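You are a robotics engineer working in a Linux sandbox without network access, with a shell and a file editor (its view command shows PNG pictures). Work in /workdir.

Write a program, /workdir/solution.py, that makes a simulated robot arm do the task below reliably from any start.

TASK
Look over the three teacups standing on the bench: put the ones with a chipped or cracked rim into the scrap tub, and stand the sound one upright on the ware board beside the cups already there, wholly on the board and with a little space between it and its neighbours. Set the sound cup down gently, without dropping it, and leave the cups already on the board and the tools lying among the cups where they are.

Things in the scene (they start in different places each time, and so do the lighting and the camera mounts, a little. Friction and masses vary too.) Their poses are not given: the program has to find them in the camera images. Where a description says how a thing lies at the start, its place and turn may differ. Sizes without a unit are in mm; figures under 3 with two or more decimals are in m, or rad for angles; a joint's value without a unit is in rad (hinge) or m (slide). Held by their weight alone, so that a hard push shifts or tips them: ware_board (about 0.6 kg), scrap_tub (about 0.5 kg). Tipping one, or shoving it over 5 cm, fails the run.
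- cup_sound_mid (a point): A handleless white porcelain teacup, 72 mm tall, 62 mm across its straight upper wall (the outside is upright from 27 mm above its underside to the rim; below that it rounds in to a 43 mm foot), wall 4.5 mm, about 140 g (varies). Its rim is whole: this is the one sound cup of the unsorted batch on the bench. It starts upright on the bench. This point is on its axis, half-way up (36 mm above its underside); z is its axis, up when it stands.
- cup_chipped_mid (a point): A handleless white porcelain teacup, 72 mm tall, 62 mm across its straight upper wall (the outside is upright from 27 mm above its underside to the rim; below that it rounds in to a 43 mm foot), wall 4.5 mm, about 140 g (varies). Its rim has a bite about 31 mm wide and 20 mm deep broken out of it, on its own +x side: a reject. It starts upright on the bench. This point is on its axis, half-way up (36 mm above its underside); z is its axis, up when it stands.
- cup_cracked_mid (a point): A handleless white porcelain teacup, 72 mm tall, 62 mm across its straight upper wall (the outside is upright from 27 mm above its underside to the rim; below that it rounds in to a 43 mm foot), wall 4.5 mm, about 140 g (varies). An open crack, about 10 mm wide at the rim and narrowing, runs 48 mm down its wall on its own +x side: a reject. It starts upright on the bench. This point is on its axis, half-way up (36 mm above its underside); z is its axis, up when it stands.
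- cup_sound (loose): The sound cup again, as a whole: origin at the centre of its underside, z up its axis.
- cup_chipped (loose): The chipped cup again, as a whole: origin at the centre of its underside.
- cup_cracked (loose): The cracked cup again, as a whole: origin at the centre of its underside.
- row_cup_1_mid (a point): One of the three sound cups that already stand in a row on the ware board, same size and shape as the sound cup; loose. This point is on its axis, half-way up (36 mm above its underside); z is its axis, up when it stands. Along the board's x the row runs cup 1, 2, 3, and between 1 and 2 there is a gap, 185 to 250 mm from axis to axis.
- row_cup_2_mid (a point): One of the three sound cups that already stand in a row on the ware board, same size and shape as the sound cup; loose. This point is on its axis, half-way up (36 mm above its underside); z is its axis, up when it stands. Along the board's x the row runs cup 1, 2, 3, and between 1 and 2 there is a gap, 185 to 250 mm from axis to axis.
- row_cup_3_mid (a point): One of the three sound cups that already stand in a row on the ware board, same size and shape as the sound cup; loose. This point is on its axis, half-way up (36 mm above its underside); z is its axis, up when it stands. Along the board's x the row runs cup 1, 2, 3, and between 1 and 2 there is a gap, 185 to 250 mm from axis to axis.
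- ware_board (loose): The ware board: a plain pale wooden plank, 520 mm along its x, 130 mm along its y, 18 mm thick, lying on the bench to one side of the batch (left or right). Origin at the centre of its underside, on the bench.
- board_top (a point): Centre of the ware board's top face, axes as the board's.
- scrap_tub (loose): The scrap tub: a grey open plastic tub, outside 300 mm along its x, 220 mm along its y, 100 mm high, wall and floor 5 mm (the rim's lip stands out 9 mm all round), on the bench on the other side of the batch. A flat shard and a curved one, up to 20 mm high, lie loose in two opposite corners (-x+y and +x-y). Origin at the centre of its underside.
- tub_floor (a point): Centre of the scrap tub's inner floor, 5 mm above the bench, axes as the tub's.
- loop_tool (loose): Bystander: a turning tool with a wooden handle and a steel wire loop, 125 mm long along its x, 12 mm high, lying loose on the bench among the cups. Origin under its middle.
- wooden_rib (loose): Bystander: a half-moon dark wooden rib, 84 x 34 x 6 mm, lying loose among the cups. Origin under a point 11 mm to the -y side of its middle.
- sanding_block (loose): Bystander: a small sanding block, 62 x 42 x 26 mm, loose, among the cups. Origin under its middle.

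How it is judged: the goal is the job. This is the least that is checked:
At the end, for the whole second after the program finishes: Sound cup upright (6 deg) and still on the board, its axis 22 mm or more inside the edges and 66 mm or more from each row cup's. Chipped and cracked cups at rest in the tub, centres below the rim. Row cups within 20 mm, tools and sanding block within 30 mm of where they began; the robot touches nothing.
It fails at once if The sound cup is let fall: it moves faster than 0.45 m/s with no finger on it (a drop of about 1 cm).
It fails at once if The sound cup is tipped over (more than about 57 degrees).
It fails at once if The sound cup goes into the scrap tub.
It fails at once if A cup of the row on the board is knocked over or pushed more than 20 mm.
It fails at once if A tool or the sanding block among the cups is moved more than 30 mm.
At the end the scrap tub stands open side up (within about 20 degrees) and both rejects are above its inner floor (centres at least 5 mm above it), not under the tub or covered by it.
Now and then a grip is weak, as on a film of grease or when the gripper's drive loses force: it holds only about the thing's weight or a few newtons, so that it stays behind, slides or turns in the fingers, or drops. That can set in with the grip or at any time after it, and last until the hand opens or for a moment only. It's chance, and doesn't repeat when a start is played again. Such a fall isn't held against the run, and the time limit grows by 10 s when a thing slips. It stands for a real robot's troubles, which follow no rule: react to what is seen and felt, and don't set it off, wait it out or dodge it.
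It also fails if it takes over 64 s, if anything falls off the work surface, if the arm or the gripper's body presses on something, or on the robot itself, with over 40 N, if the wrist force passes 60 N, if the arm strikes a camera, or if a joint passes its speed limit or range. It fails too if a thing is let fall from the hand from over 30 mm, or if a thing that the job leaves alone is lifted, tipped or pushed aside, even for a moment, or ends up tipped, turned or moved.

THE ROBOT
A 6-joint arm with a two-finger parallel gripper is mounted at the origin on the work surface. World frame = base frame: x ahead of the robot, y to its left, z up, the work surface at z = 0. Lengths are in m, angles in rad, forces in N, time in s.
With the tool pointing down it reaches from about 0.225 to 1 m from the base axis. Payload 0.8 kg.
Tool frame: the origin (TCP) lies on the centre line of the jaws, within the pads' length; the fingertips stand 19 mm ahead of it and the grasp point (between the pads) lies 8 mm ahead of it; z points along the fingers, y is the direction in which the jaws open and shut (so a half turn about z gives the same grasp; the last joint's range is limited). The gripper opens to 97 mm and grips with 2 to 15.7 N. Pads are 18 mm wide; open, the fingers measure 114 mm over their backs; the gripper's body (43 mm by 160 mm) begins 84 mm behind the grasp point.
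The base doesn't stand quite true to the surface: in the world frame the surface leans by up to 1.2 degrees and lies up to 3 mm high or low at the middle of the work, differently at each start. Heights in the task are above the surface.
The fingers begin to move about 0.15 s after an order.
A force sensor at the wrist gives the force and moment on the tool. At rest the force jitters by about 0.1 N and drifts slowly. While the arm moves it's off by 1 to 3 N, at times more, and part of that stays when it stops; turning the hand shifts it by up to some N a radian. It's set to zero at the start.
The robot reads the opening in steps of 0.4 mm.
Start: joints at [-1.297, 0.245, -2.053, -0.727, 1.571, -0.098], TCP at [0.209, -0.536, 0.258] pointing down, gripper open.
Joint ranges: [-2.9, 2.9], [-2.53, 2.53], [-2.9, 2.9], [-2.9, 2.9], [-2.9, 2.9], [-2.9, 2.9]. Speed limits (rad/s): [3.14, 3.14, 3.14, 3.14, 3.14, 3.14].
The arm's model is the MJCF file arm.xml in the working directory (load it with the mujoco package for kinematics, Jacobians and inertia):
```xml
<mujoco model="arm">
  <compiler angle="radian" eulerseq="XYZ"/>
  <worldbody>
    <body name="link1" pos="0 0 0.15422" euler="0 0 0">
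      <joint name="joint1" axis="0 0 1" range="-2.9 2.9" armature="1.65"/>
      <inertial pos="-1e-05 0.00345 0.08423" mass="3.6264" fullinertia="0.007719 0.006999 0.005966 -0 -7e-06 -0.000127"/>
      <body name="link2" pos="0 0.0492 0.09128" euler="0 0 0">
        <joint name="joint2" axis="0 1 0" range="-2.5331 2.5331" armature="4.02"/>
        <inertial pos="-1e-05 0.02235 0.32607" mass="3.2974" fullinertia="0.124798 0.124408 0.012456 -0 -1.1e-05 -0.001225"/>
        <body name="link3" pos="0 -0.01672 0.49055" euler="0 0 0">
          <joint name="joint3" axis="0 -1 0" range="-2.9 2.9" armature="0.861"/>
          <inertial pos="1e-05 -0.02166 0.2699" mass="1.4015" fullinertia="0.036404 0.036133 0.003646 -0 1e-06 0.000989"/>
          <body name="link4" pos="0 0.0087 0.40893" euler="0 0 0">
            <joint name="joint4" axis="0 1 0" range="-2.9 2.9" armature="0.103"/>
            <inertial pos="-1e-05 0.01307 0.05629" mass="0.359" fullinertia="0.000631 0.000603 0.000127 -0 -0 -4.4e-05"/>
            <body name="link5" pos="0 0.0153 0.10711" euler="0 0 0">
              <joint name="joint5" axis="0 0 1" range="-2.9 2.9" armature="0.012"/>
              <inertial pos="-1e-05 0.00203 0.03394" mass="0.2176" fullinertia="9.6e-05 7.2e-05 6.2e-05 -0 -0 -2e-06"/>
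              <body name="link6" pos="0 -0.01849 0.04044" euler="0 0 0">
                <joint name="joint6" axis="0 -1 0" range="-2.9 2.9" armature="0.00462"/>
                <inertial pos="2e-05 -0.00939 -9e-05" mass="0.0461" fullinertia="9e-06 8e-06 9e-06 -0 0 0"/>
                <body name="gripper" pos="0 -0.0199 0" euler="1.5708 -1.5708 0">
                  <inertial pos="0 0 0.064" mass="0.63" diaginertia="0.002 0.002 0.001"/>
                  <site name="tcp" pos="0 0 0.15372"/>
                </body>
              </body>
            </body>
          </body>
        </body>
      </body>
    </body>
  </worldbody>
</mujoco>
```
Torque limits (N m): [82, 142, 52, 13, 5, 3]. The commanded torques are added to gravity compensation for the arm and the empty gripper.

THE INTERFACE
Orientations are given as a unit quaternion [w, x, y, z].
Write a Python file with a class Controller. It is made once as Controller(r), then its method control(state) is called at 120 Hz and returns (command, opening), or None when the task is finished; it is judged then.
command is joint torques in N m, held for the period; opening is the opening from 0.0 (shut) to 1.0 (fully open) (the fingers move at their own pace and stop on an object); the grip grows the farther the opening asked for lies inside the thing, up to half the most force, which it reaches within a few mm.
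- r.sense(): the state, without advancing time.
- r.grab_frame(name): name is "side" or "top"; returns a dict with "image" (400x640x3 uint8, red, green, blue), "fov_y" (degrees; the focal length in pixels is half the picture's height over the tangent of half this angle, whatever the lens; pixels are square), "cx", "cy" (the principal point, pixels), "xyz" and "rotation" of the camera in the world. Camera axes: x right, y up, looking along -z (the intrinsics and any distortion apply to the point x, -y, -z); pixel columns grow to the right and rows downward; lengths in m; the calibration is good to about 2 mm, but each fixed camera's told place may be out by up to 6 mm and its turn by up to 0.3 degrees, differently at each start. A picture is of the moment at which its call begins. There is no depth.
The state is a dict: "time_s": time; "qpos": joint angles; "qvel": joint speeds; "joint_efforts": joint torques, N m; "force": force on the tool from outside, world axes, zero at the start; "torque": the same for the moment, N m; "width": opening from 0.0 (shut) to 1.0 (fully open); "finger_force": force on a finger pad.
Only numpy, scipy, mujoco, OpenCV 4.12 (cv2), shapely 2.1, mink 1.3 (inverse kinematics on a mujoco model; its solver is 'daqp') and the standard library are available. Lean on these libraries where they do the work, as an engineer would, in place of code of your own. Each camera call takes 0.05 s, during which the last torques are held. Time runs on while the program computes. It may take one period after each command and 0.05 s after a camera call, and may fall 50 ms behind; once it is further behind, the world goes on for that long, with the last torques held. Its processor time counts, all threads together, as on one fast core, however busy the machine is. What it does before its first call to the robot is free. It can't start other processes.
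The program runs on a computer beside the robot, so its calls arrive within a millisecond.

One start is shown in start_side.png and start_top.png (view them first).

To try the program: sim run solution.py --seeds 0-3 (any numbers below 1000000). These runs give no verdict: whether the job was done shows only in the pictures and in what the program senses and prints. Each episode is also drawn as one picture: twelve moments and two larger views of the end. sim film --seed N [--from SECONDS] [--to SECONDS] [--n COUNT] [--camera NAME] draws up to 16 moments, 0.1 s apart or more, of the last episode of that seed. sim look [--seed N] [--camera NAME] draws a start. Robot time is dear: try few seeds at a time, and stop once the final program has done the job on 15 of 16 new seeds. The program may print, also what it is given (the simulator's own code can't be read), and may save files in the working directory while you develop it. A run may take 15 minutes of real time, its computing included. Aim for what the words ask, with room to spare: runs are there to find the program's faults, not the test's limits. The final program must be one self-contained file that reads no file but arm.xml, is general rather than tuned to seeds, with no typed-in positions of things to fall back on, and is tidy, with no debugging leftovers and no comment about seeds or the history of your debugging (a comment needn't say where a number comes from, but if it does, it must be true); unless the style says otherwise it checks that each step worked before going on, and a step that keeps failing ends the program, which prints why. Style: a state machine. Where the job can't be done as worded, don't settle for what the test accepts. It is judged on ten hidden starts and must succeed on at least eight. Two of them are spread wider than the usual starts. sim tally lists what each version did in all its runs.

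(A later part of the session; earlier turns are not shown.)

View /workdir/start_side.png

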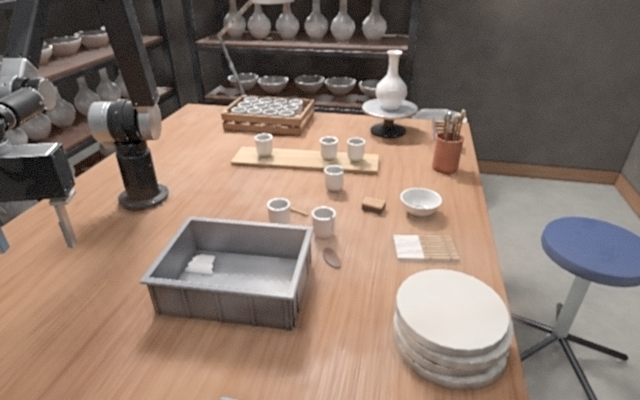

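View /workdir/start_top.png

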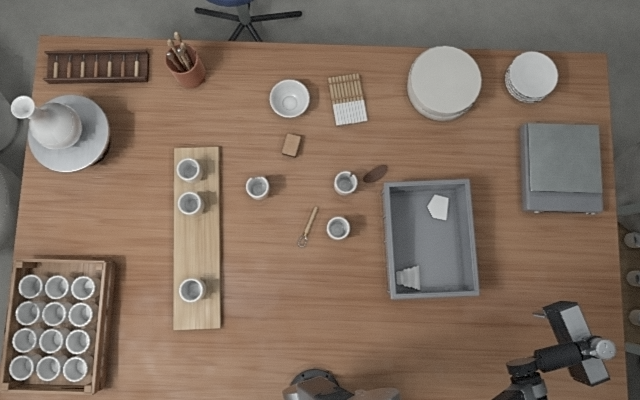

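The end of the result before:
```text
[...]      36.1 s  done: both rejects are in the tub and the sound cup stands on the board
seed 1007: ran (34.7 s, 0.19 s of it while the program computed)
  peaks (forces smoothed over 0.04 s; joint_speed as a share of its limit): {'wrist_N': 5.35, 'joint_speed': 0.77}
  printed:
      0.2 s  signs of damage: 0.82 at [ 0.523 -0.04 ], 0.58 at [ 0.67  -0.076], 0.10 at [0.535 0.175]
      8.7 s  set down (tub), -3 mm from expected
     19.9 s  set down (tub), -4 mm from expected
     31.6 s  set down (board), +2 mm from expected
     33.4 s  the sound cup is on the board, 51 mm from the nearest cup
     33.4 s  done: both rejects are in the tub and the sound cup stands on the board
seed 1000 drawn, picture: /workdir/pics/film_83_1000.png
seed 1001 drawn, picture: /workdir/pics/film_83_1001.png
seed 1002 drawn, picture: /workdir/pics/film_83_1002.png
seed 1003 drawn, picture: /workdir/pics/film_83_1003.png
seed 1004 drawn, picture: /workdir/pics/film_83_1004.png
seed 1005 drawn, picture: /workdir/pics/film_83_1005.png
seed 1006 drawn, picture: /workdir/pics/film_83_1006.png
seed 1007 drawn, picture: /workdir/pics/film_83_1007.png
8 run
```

```bash
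cd /workdir; sim film --seed 1003 --from 27.3 --to 27.9 --n 4 --camera side; cat > fe.py <<'E'
import cv2,glob,sys,numpy as np
ims=[]
for s in sys.argv[1:]:
    f=sorted(glob.glob(f'pics/film_*_{s}.png'))[-1]; a=cv2.imread(f)[675:]
    im=np.hstack([a[90:380,60:560],a[110:400,720:1100]]); cv2.putText(im,s,(5,25),0,.8,(0,255,255),2); ims.append(im)
cv2.imwrite('z.png',cv2.resize(np.vstack([np.hstack(ims[i:i+2]) for i in range(0,len(ims),2)]),None,fx=1.13,fy=1.13,interpolation=cv2.INTER_CUBIC))
E
python fe.py $(seq 1000 1007)
```

View /workdir/z.png

View /workdir/pics/part_3_1003.png

```text
picture: /workdir/pics/part_3_1003.png
```

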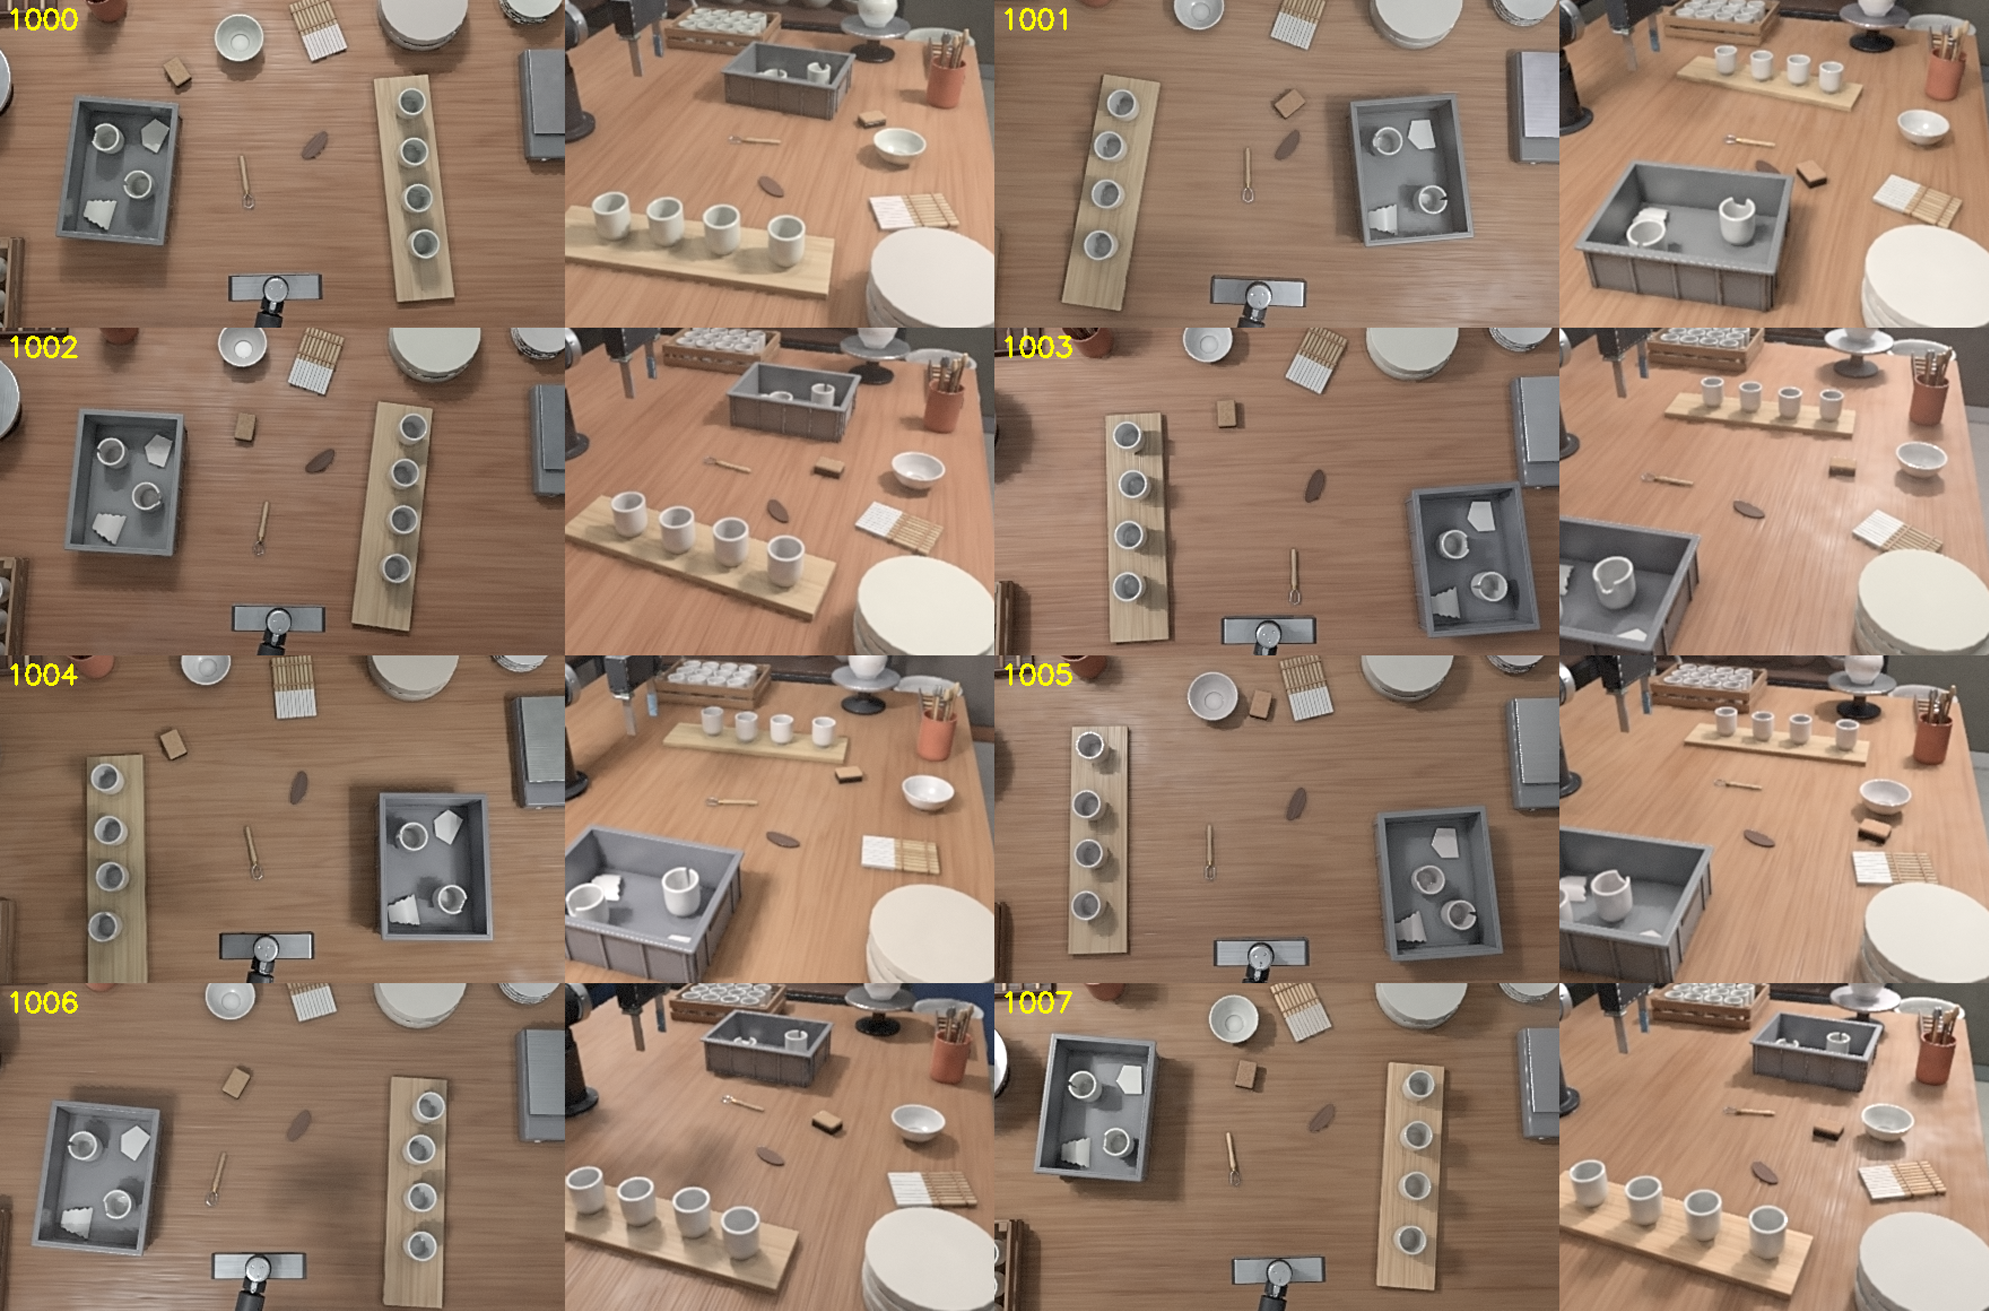

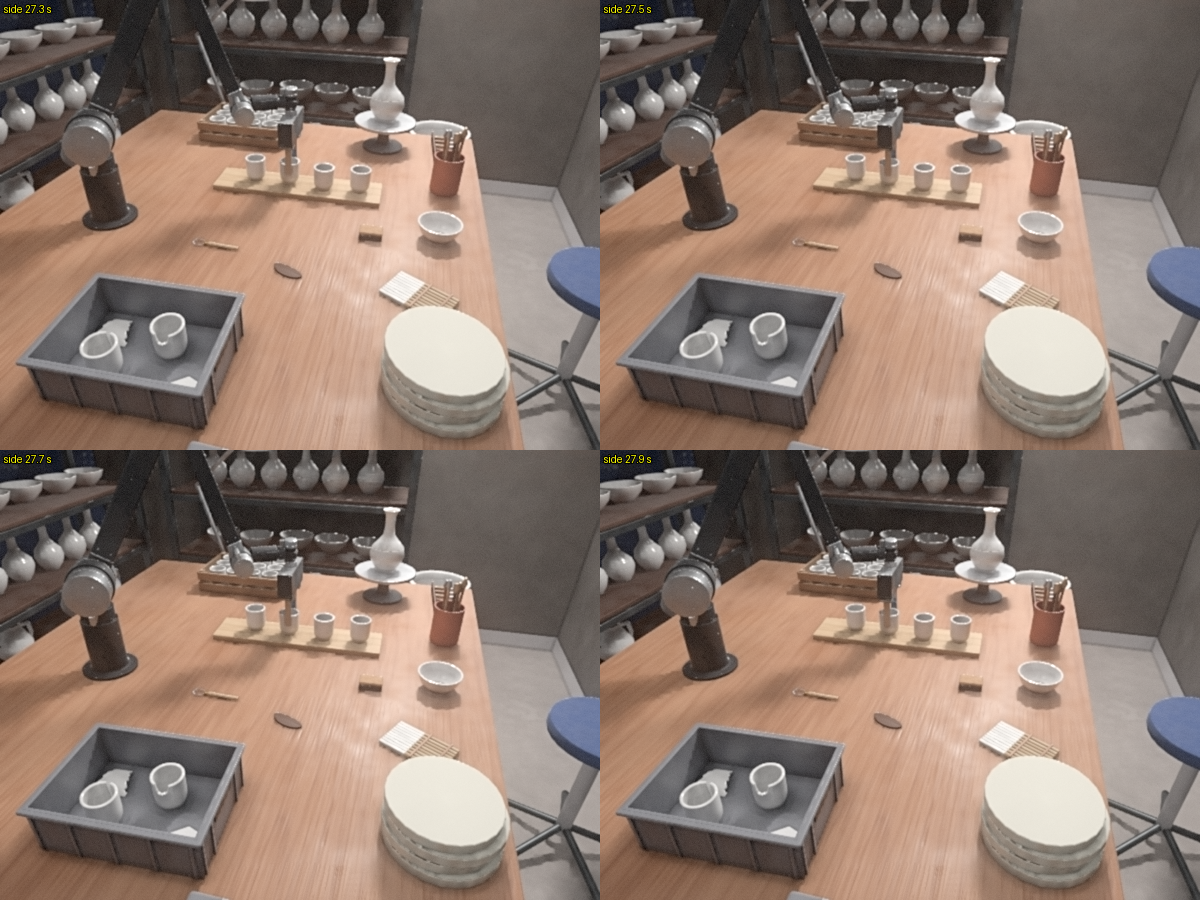

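```bash
cd /workdir; sim run solution.py --seeds 1008-1015 | grep -v drawn | tee v2.log; python fe.py $(seq 1008 1015)
```

View /workdir/z.png

```text
seed 1008: ran (29.66 s, 0.29 s of it while the program computed)
  peaks (forces smoothed over 0.04 s; joint_speed as a share of its limit): {'wrist_N': 3.12, 'joint_speed': 0.77}
  printed:
      0.2 s  signs of damage: 0.73 at [ 0.543 -0.034], 0.50 at [0.609 0.092], 0.09 at [ 0.516 -0.153]
      8.4 s  set down (tub), +1 mm from expected
     17.6 s  set down (tub), +5 mm from expected
     26.5 s  set down (board), -3 mm from expected
     28.4 s  the sound cup is on the board, 52 mm from the nearest cup
     28.4 s  done: both rejects are in the tub and the sound cup stands on the board
seed 1009: ran (31.27 s, 0.27 s of it while the program computed)
  peaks (forces smoothed over 0.04 s; joint_speed as a share of its limit): {'wrist_N': 3.4, 'joint_speed': 0.68}
  printed:
      0.2 s  signs of damage: 0.67 at [ 0.515 -0.172], 0.56 at [ 0.626 -0.019], 0.13 at [0.643 0.102]
      7.6 s  set down (tub), -3 mm from expected
     17.8 s  set down (tub), -5 mm from expected
     28.0 s  set down (board), +1 mm from expected
     29.9 s  the sound cup is on the board, 45 mm from the nearest cup
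     30.0 s  done: both rejects are in the tub and the sound cup stands on the board
seed 1010: ran (50.33 s, 0.29 s of it while the program computed)
  peaks (forces smoothed over 0.04 s; joint_speed as a share of its limit): {'wrist_N': 4.63, 'joint_speed': 0.79}
  printed:
      0.2 s  signs of damage: 0.95 at [0.475 0.089], 0.41 at [0.67  0.009], 0.24 at [ 0.451 -0.033]
     11.0 s  turned before the camera: gap 0.39, a reject
     15.3 s  set down (tub), +3 mm from expected
     27.8 s  turned before the camera: gap 0.64, a reject
     31.7 s  set down (tub), +2 mm from expected
     37.0 s  the cup is not in the hand
     47.1 s  set down (board), -3 mm from expected
     49.0 s  the sound cup is on the board, 60 mm from the nearest cup
     49.0 s  done: both rejects are in the tub and the sound cup stands on the board
seed 1011: ran (36.32 s, 0.26 s of it while the program computed)
  peaks (forces smoothed over 0.04 s; joint_speed as a share of its limit): {'wrist_N': 4.92, 'joint_speed': 0.6}
  printed:
      0.2 s  signs of damage: 0.60 at [ 0.423 -0.101], 0.42 at [0.458 0.126], 0.08 at [ 0.667 -0.066]
      8.2 s  set down (tub), +2 mm from expected
     13.2 s  the cup is not in the hand
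     23.3 s  set down (tub), +3 mm from expected
     33.2 s  set down (board), -3 mm from expected
     35.0 s  the sound cup is on the board, 56 mm from the nearest cup
     35.0 s  done: both rejects are in the tub and the sound cup stands on the board
seed 1012: ran (36.58 s, 0.29 s of it while the program computed)
  peaks (forces smoothed over 0.04 s; joint_speed as a share of its limit): {'wrist_N': 3.62, 'joint_speed': 0.76}
  printed:
      0.2 s  signs of damage: 0.68 at [ 0.538 -0.098], 0.28 at [ 0.685 -0.065], 0.12 at [0.463 0.108]
      9.0 s  set down (tub), +5 mm from expected
     20.6 s  turned before the camera: gap 0.80, a reject
     24.7 s  set down (tub), +4 mm from expected
     33.4 s  set down (board), -3 mm from expected
     35.2 s  the sound cup is on the board, 51 mm from the nearest cup
     35.3 s  done: both rejects are in the tub and the sound cup stands on the board
seed 1013: ran (38.54 s, 0.18 s of it while the program computed)
  peaks (forces smoothed over 0.04 s; joint_speed as a share of its limit): {'wrist_N': 5.16, 'joint_speed': 0.77}
  printed:
      0.2 s  signs of damage: 1.28 at [ 0.413 -0.173], 0.22 at [0.494 0.091], 0.08 at [ 0.537 -0.118]
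      7.2 s  set down (tub), -4 mm from expected
     19.3 s  turned before the camera: gap 0.37, a reject
     24.2 s  set down (tub), -6 mm from expected
     35.3 s  set down (board), +7 mm from expected
     37.2 s  the sound cup is on the board, 44 mm from the nearest cup
     37.2 s  done: both rejects are in the tub and the sound cup stands on the board
seed 1014: ran (38.23 s, 0.35 s of it while the program computed)
  peaks (forces smoothed over 0.04 s; joint_speed as a share of its limit): {'wrist_N': 5.79, 'joint_speed': 0.78}
  printed:
      0.2 s  signs of damage: 1.11 at [ 0.51  -0.168], 0.44 at [ 0.469 -0.053], 0.11 at [ 0.705 -0.127]
      8.2 s  set down (tub), -3 mm from expected
     17.6 s  set down (tub), -3 mm from expected
     23.4 s  the cup is not in the hand
     35.0 s  set down (board), -1 mm from expected
     36.9 s  the sound cup is on the board, 34 mm from the nearest cup
     36.9 s  done: both rejects are in the tub and the sound cup stands on the board
seed 1015: ran (33.24 s, 0.31 s of it while the program computed)
  peaks (forces smoothed over 0.04 s; joint_speed as a share of its limit): {'wrist_N': 4.08, 'joint_speed': 0.78}
  printed:
      0.2 s  signs of damage: 0.61 at [ 0.526 -0.072], 0.43 at [0.524 0.151], 0.08 at [0.657 0.008]
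      8.3 s  set down (tub), +3 mm from expected
     18.7 s  set down (tub), +3 mm from expected
     30.0 s  set down (board), -6 mm from expected
     31.9 s  the sound cup is on the board, 49 mm from the nearest cup
     31.9 s  done: both rejects are in the tub and the sound cup stands on the board
8 run
```

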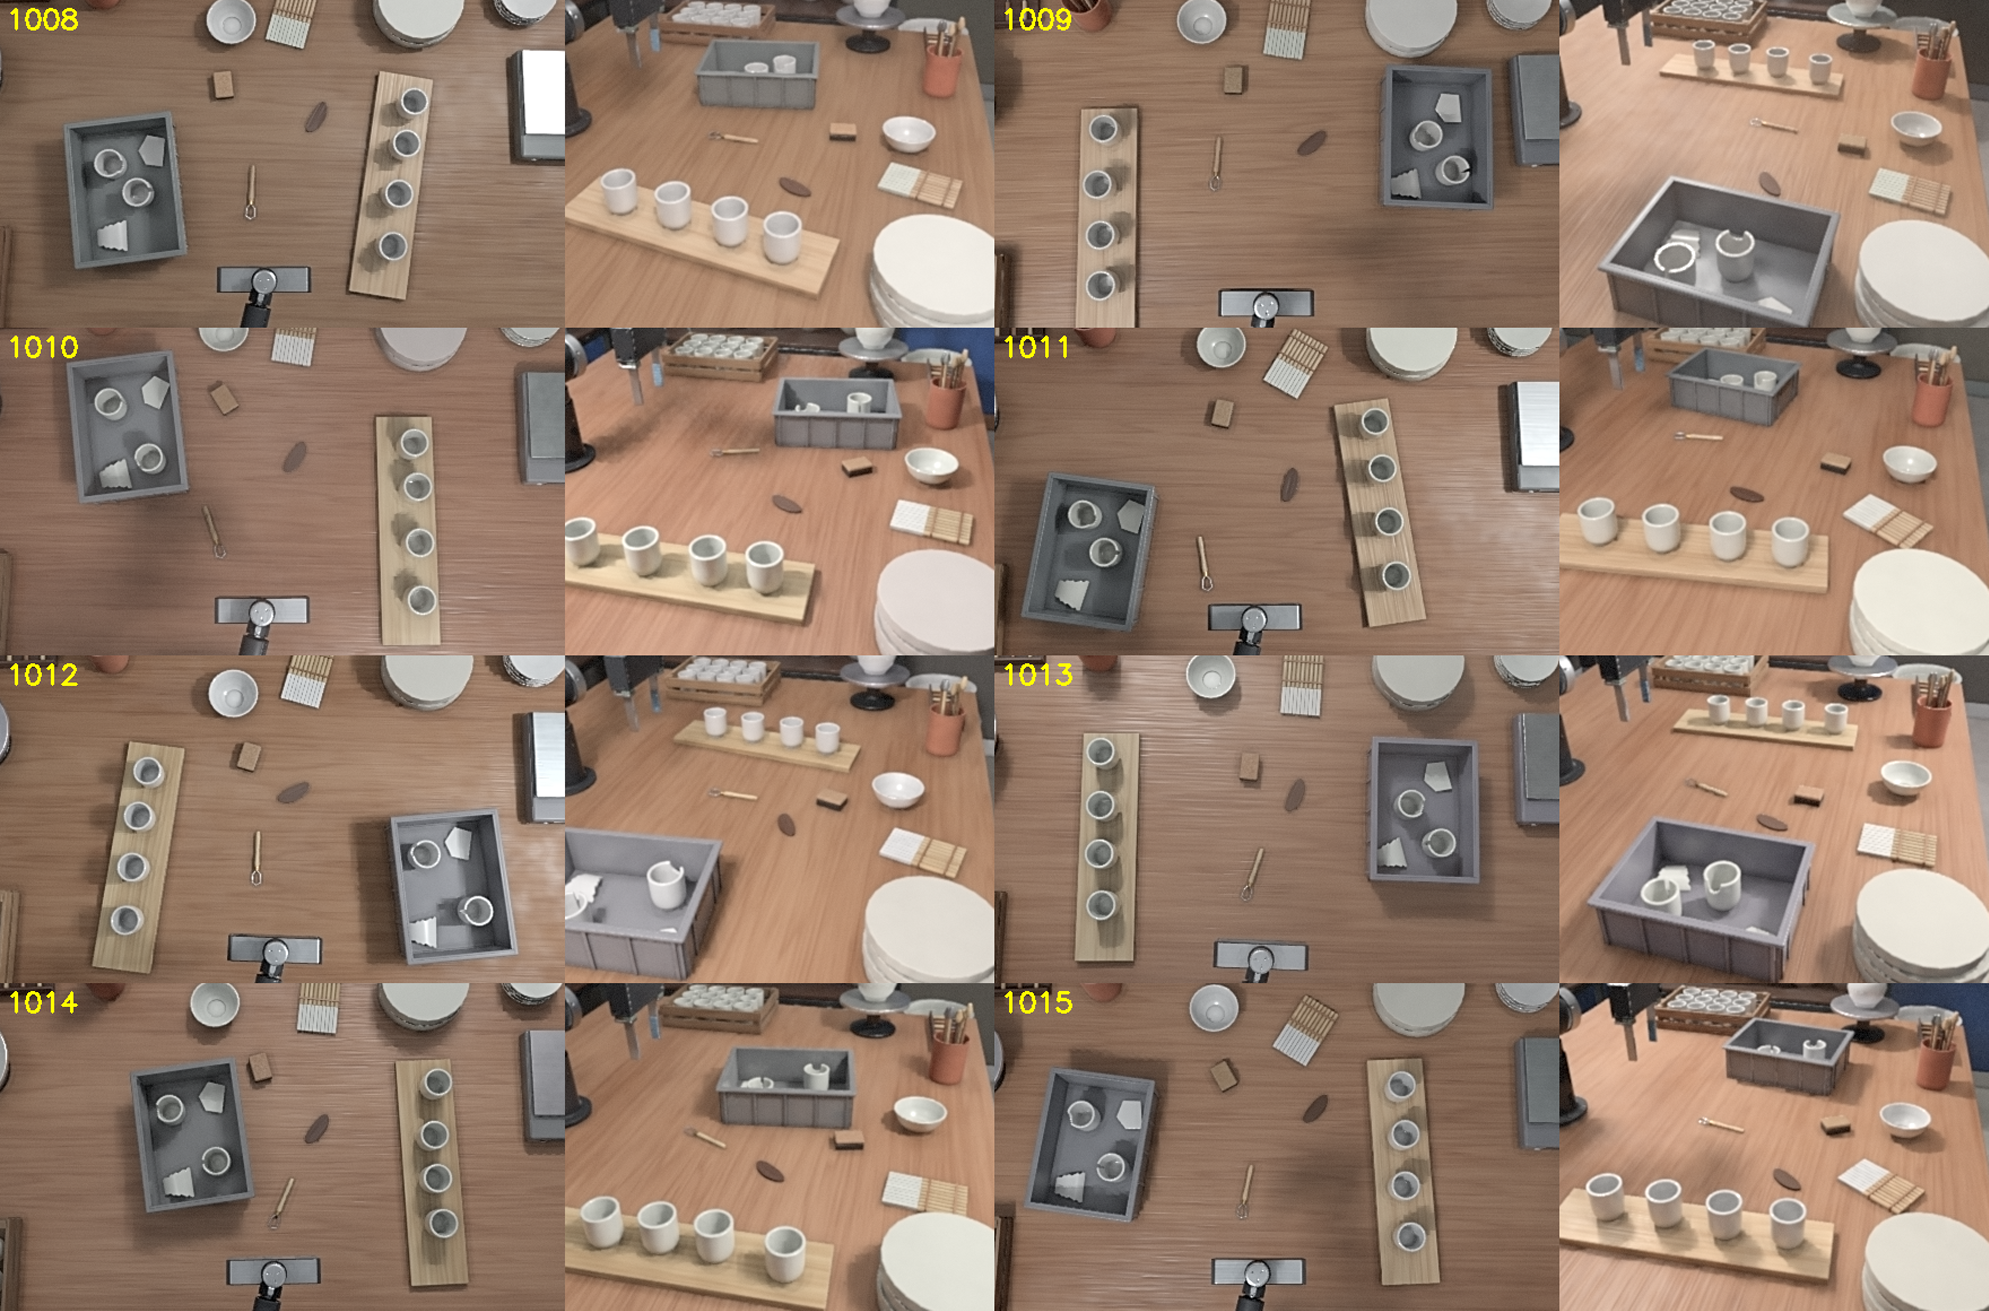

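```bash
cd /workdir; cat v1.log v2.log | grep -E "^seed [0-9]+: ran" | sed -E 's/seed ([0-9]+): ran \(([0-9.]+).*/\1 \2/' | while read s t; do sim film --seed $s --from 0 --to $t --n 2 --camera top; done > f.log
(sim film --seed 1010 --from 36.3 --to 37.4 --n 4 --camera side; sim film --seed 1011 --from 12.5 --to 13.6 --n 4 --camera side; sim film --seed 1014 --from 22.7 --to 23.8 --n 4 --camera side) > g.log
python - <<'E'
import cv2,numpy as np
o=[]
for l in open('f.log'):
    f=l.split()[-1]; a=cv2.imread(f); w=a.shape[1]//2; A,B=a[:,:w],a[:,w:]
    g=lambda x:cv2.cvtColor(x,cv2.COLOR_BGR2GRAY)
    im=np.dstack([g(B),g(B),g(A)])[70:400,70:560].copy(); cv2.putText(im,f[-8:-4],(5,25),0,.8,(0,255,255),2); o.append(im)
cv2.imwrite('z.png',np.vstack([np.hstack(o[i:i+4]) for i in range(0,16,4)]))
r=[]
for l in open('g.log'):
    a=cv2.imread(l.split()[-1]); r.append(np.hstack([cv2.resize(a[y+120:y+330,x+200:x+440],None,fx=1.8,fy=1.8) for y in (0,450) for x in (0,600)]))
cv2.imwrite('z2.png',np.vstack(r))
E
sim tally solution.py; md5sum solution.py
```

View /workdir/z.png

View /workdir/z2.png

```text
version 1, cap.py: 4 runs, on seeds 0-3; peak wrist force 0 N, highest fall 0 mm, largest shift of a thing to be left alone 0 mm
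version 2, cap.py: 50 runs, on seeds 4-53; peak wrist force 0 N, highest fall 0 mm, largest shift of a thing to be left alone 1 mm
version 3, dev.py: 1 runs, on seeds 1; peak wrist force 5 N, highest fall 0 mm, largest shift of a thing to be left alone 0 mm
version 4, dev.py: 1 runs, on seeds 4; peak wrist force 4 N, highest fall 0 mm, largest shift of a thing to be left alone 0 mm
version 5, dev.py: 3 runs, on seeds 5-7; peak wrist force 4 N, highest fall 0 mm, largest shift of a thing to be left alone 0 mm
version 6, dev.py: 4 runs, on seeds 4,11,18,23; peak wrist force 6 N, highest fall 0 mm, largest shift of a thing to be left alone 0 mm
version 7, dev.py: 2 runs, on seeds 8-9; peak wrist force 8 N, highest fall 0 mm, largest shift of a thing to be left alone 0 mm
version 8, dev.py: 3 runs, on seeds 9,12-13; peak wrist force 46 N, highest fall 95 mm, largest shift of a thing to be left alone 31 mm
version 9, dev.py: 3 runs, on seeds 9,14-15; peak wrist force 10 N, highest fall 112 mm, largest shift of a thing to be left alone 37 mm
version 10, dev.py: 4 runs, on seeds 26,32,44,46; peak wrist force 6 N, highest fall 0 mm, largest shift of a thing to be left alone 0 mm
version 11, solution.py as it stands: 16 runs, on seeds 1000-1015; peak wrist force 6 N, highest fall 0 mm, largest shift of a thing to be left alone 0 mm
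081201bb6dbba07e9c82bd9cdeff1876  solution.py
```

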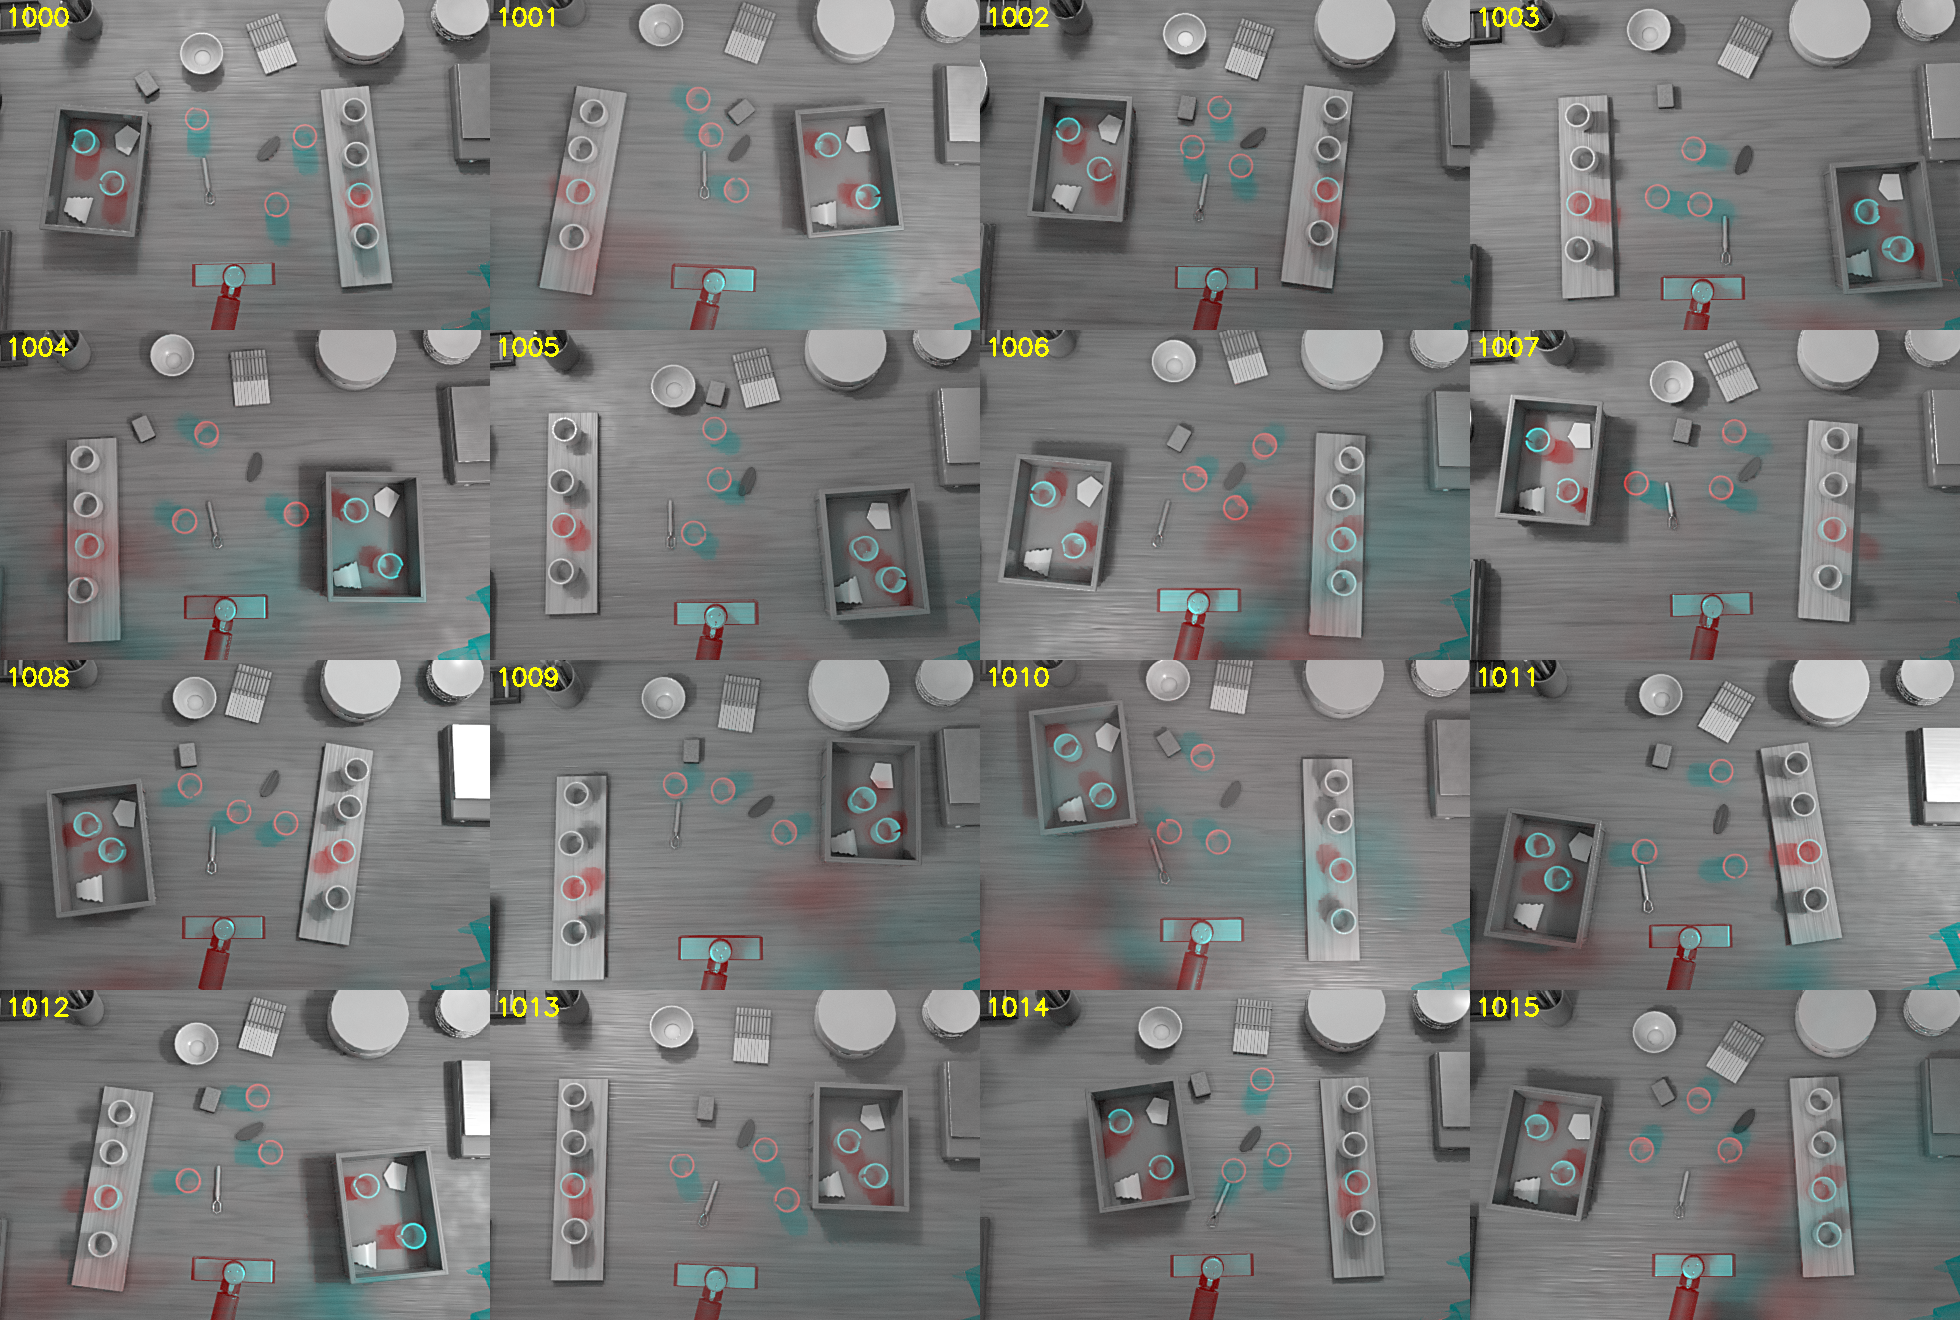

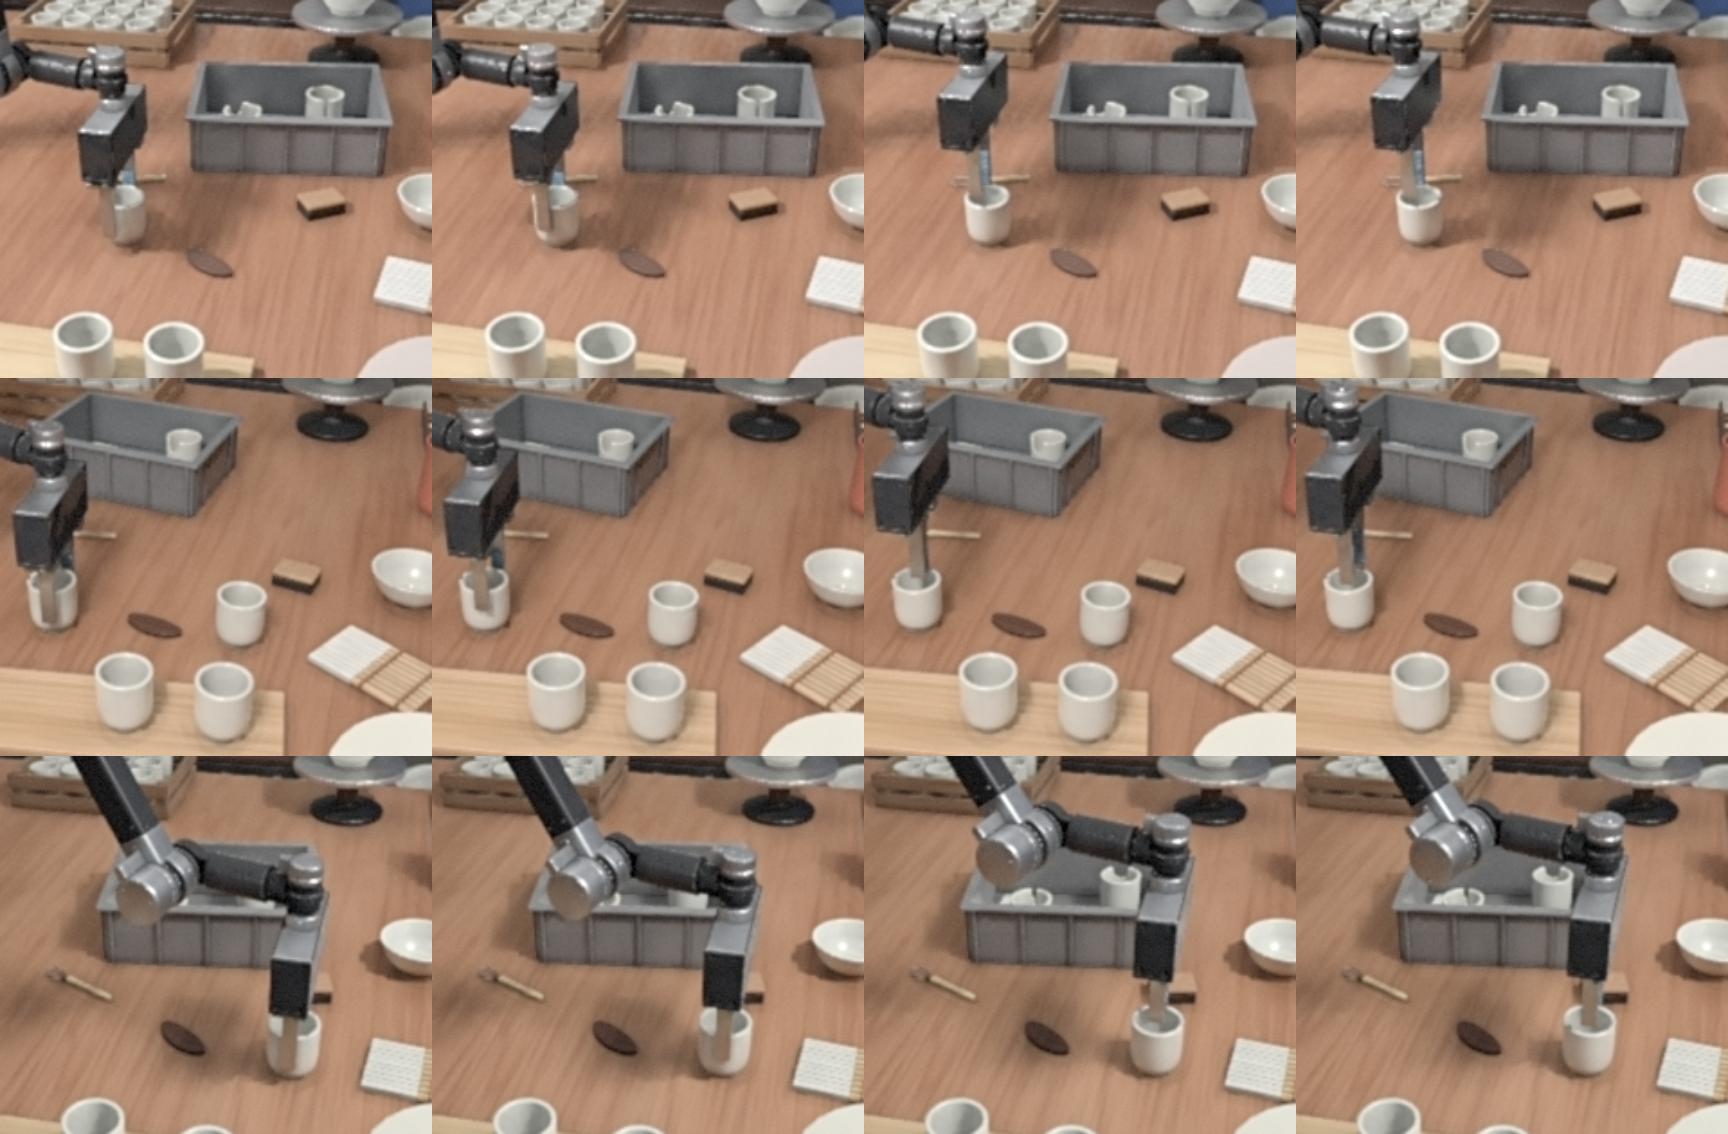

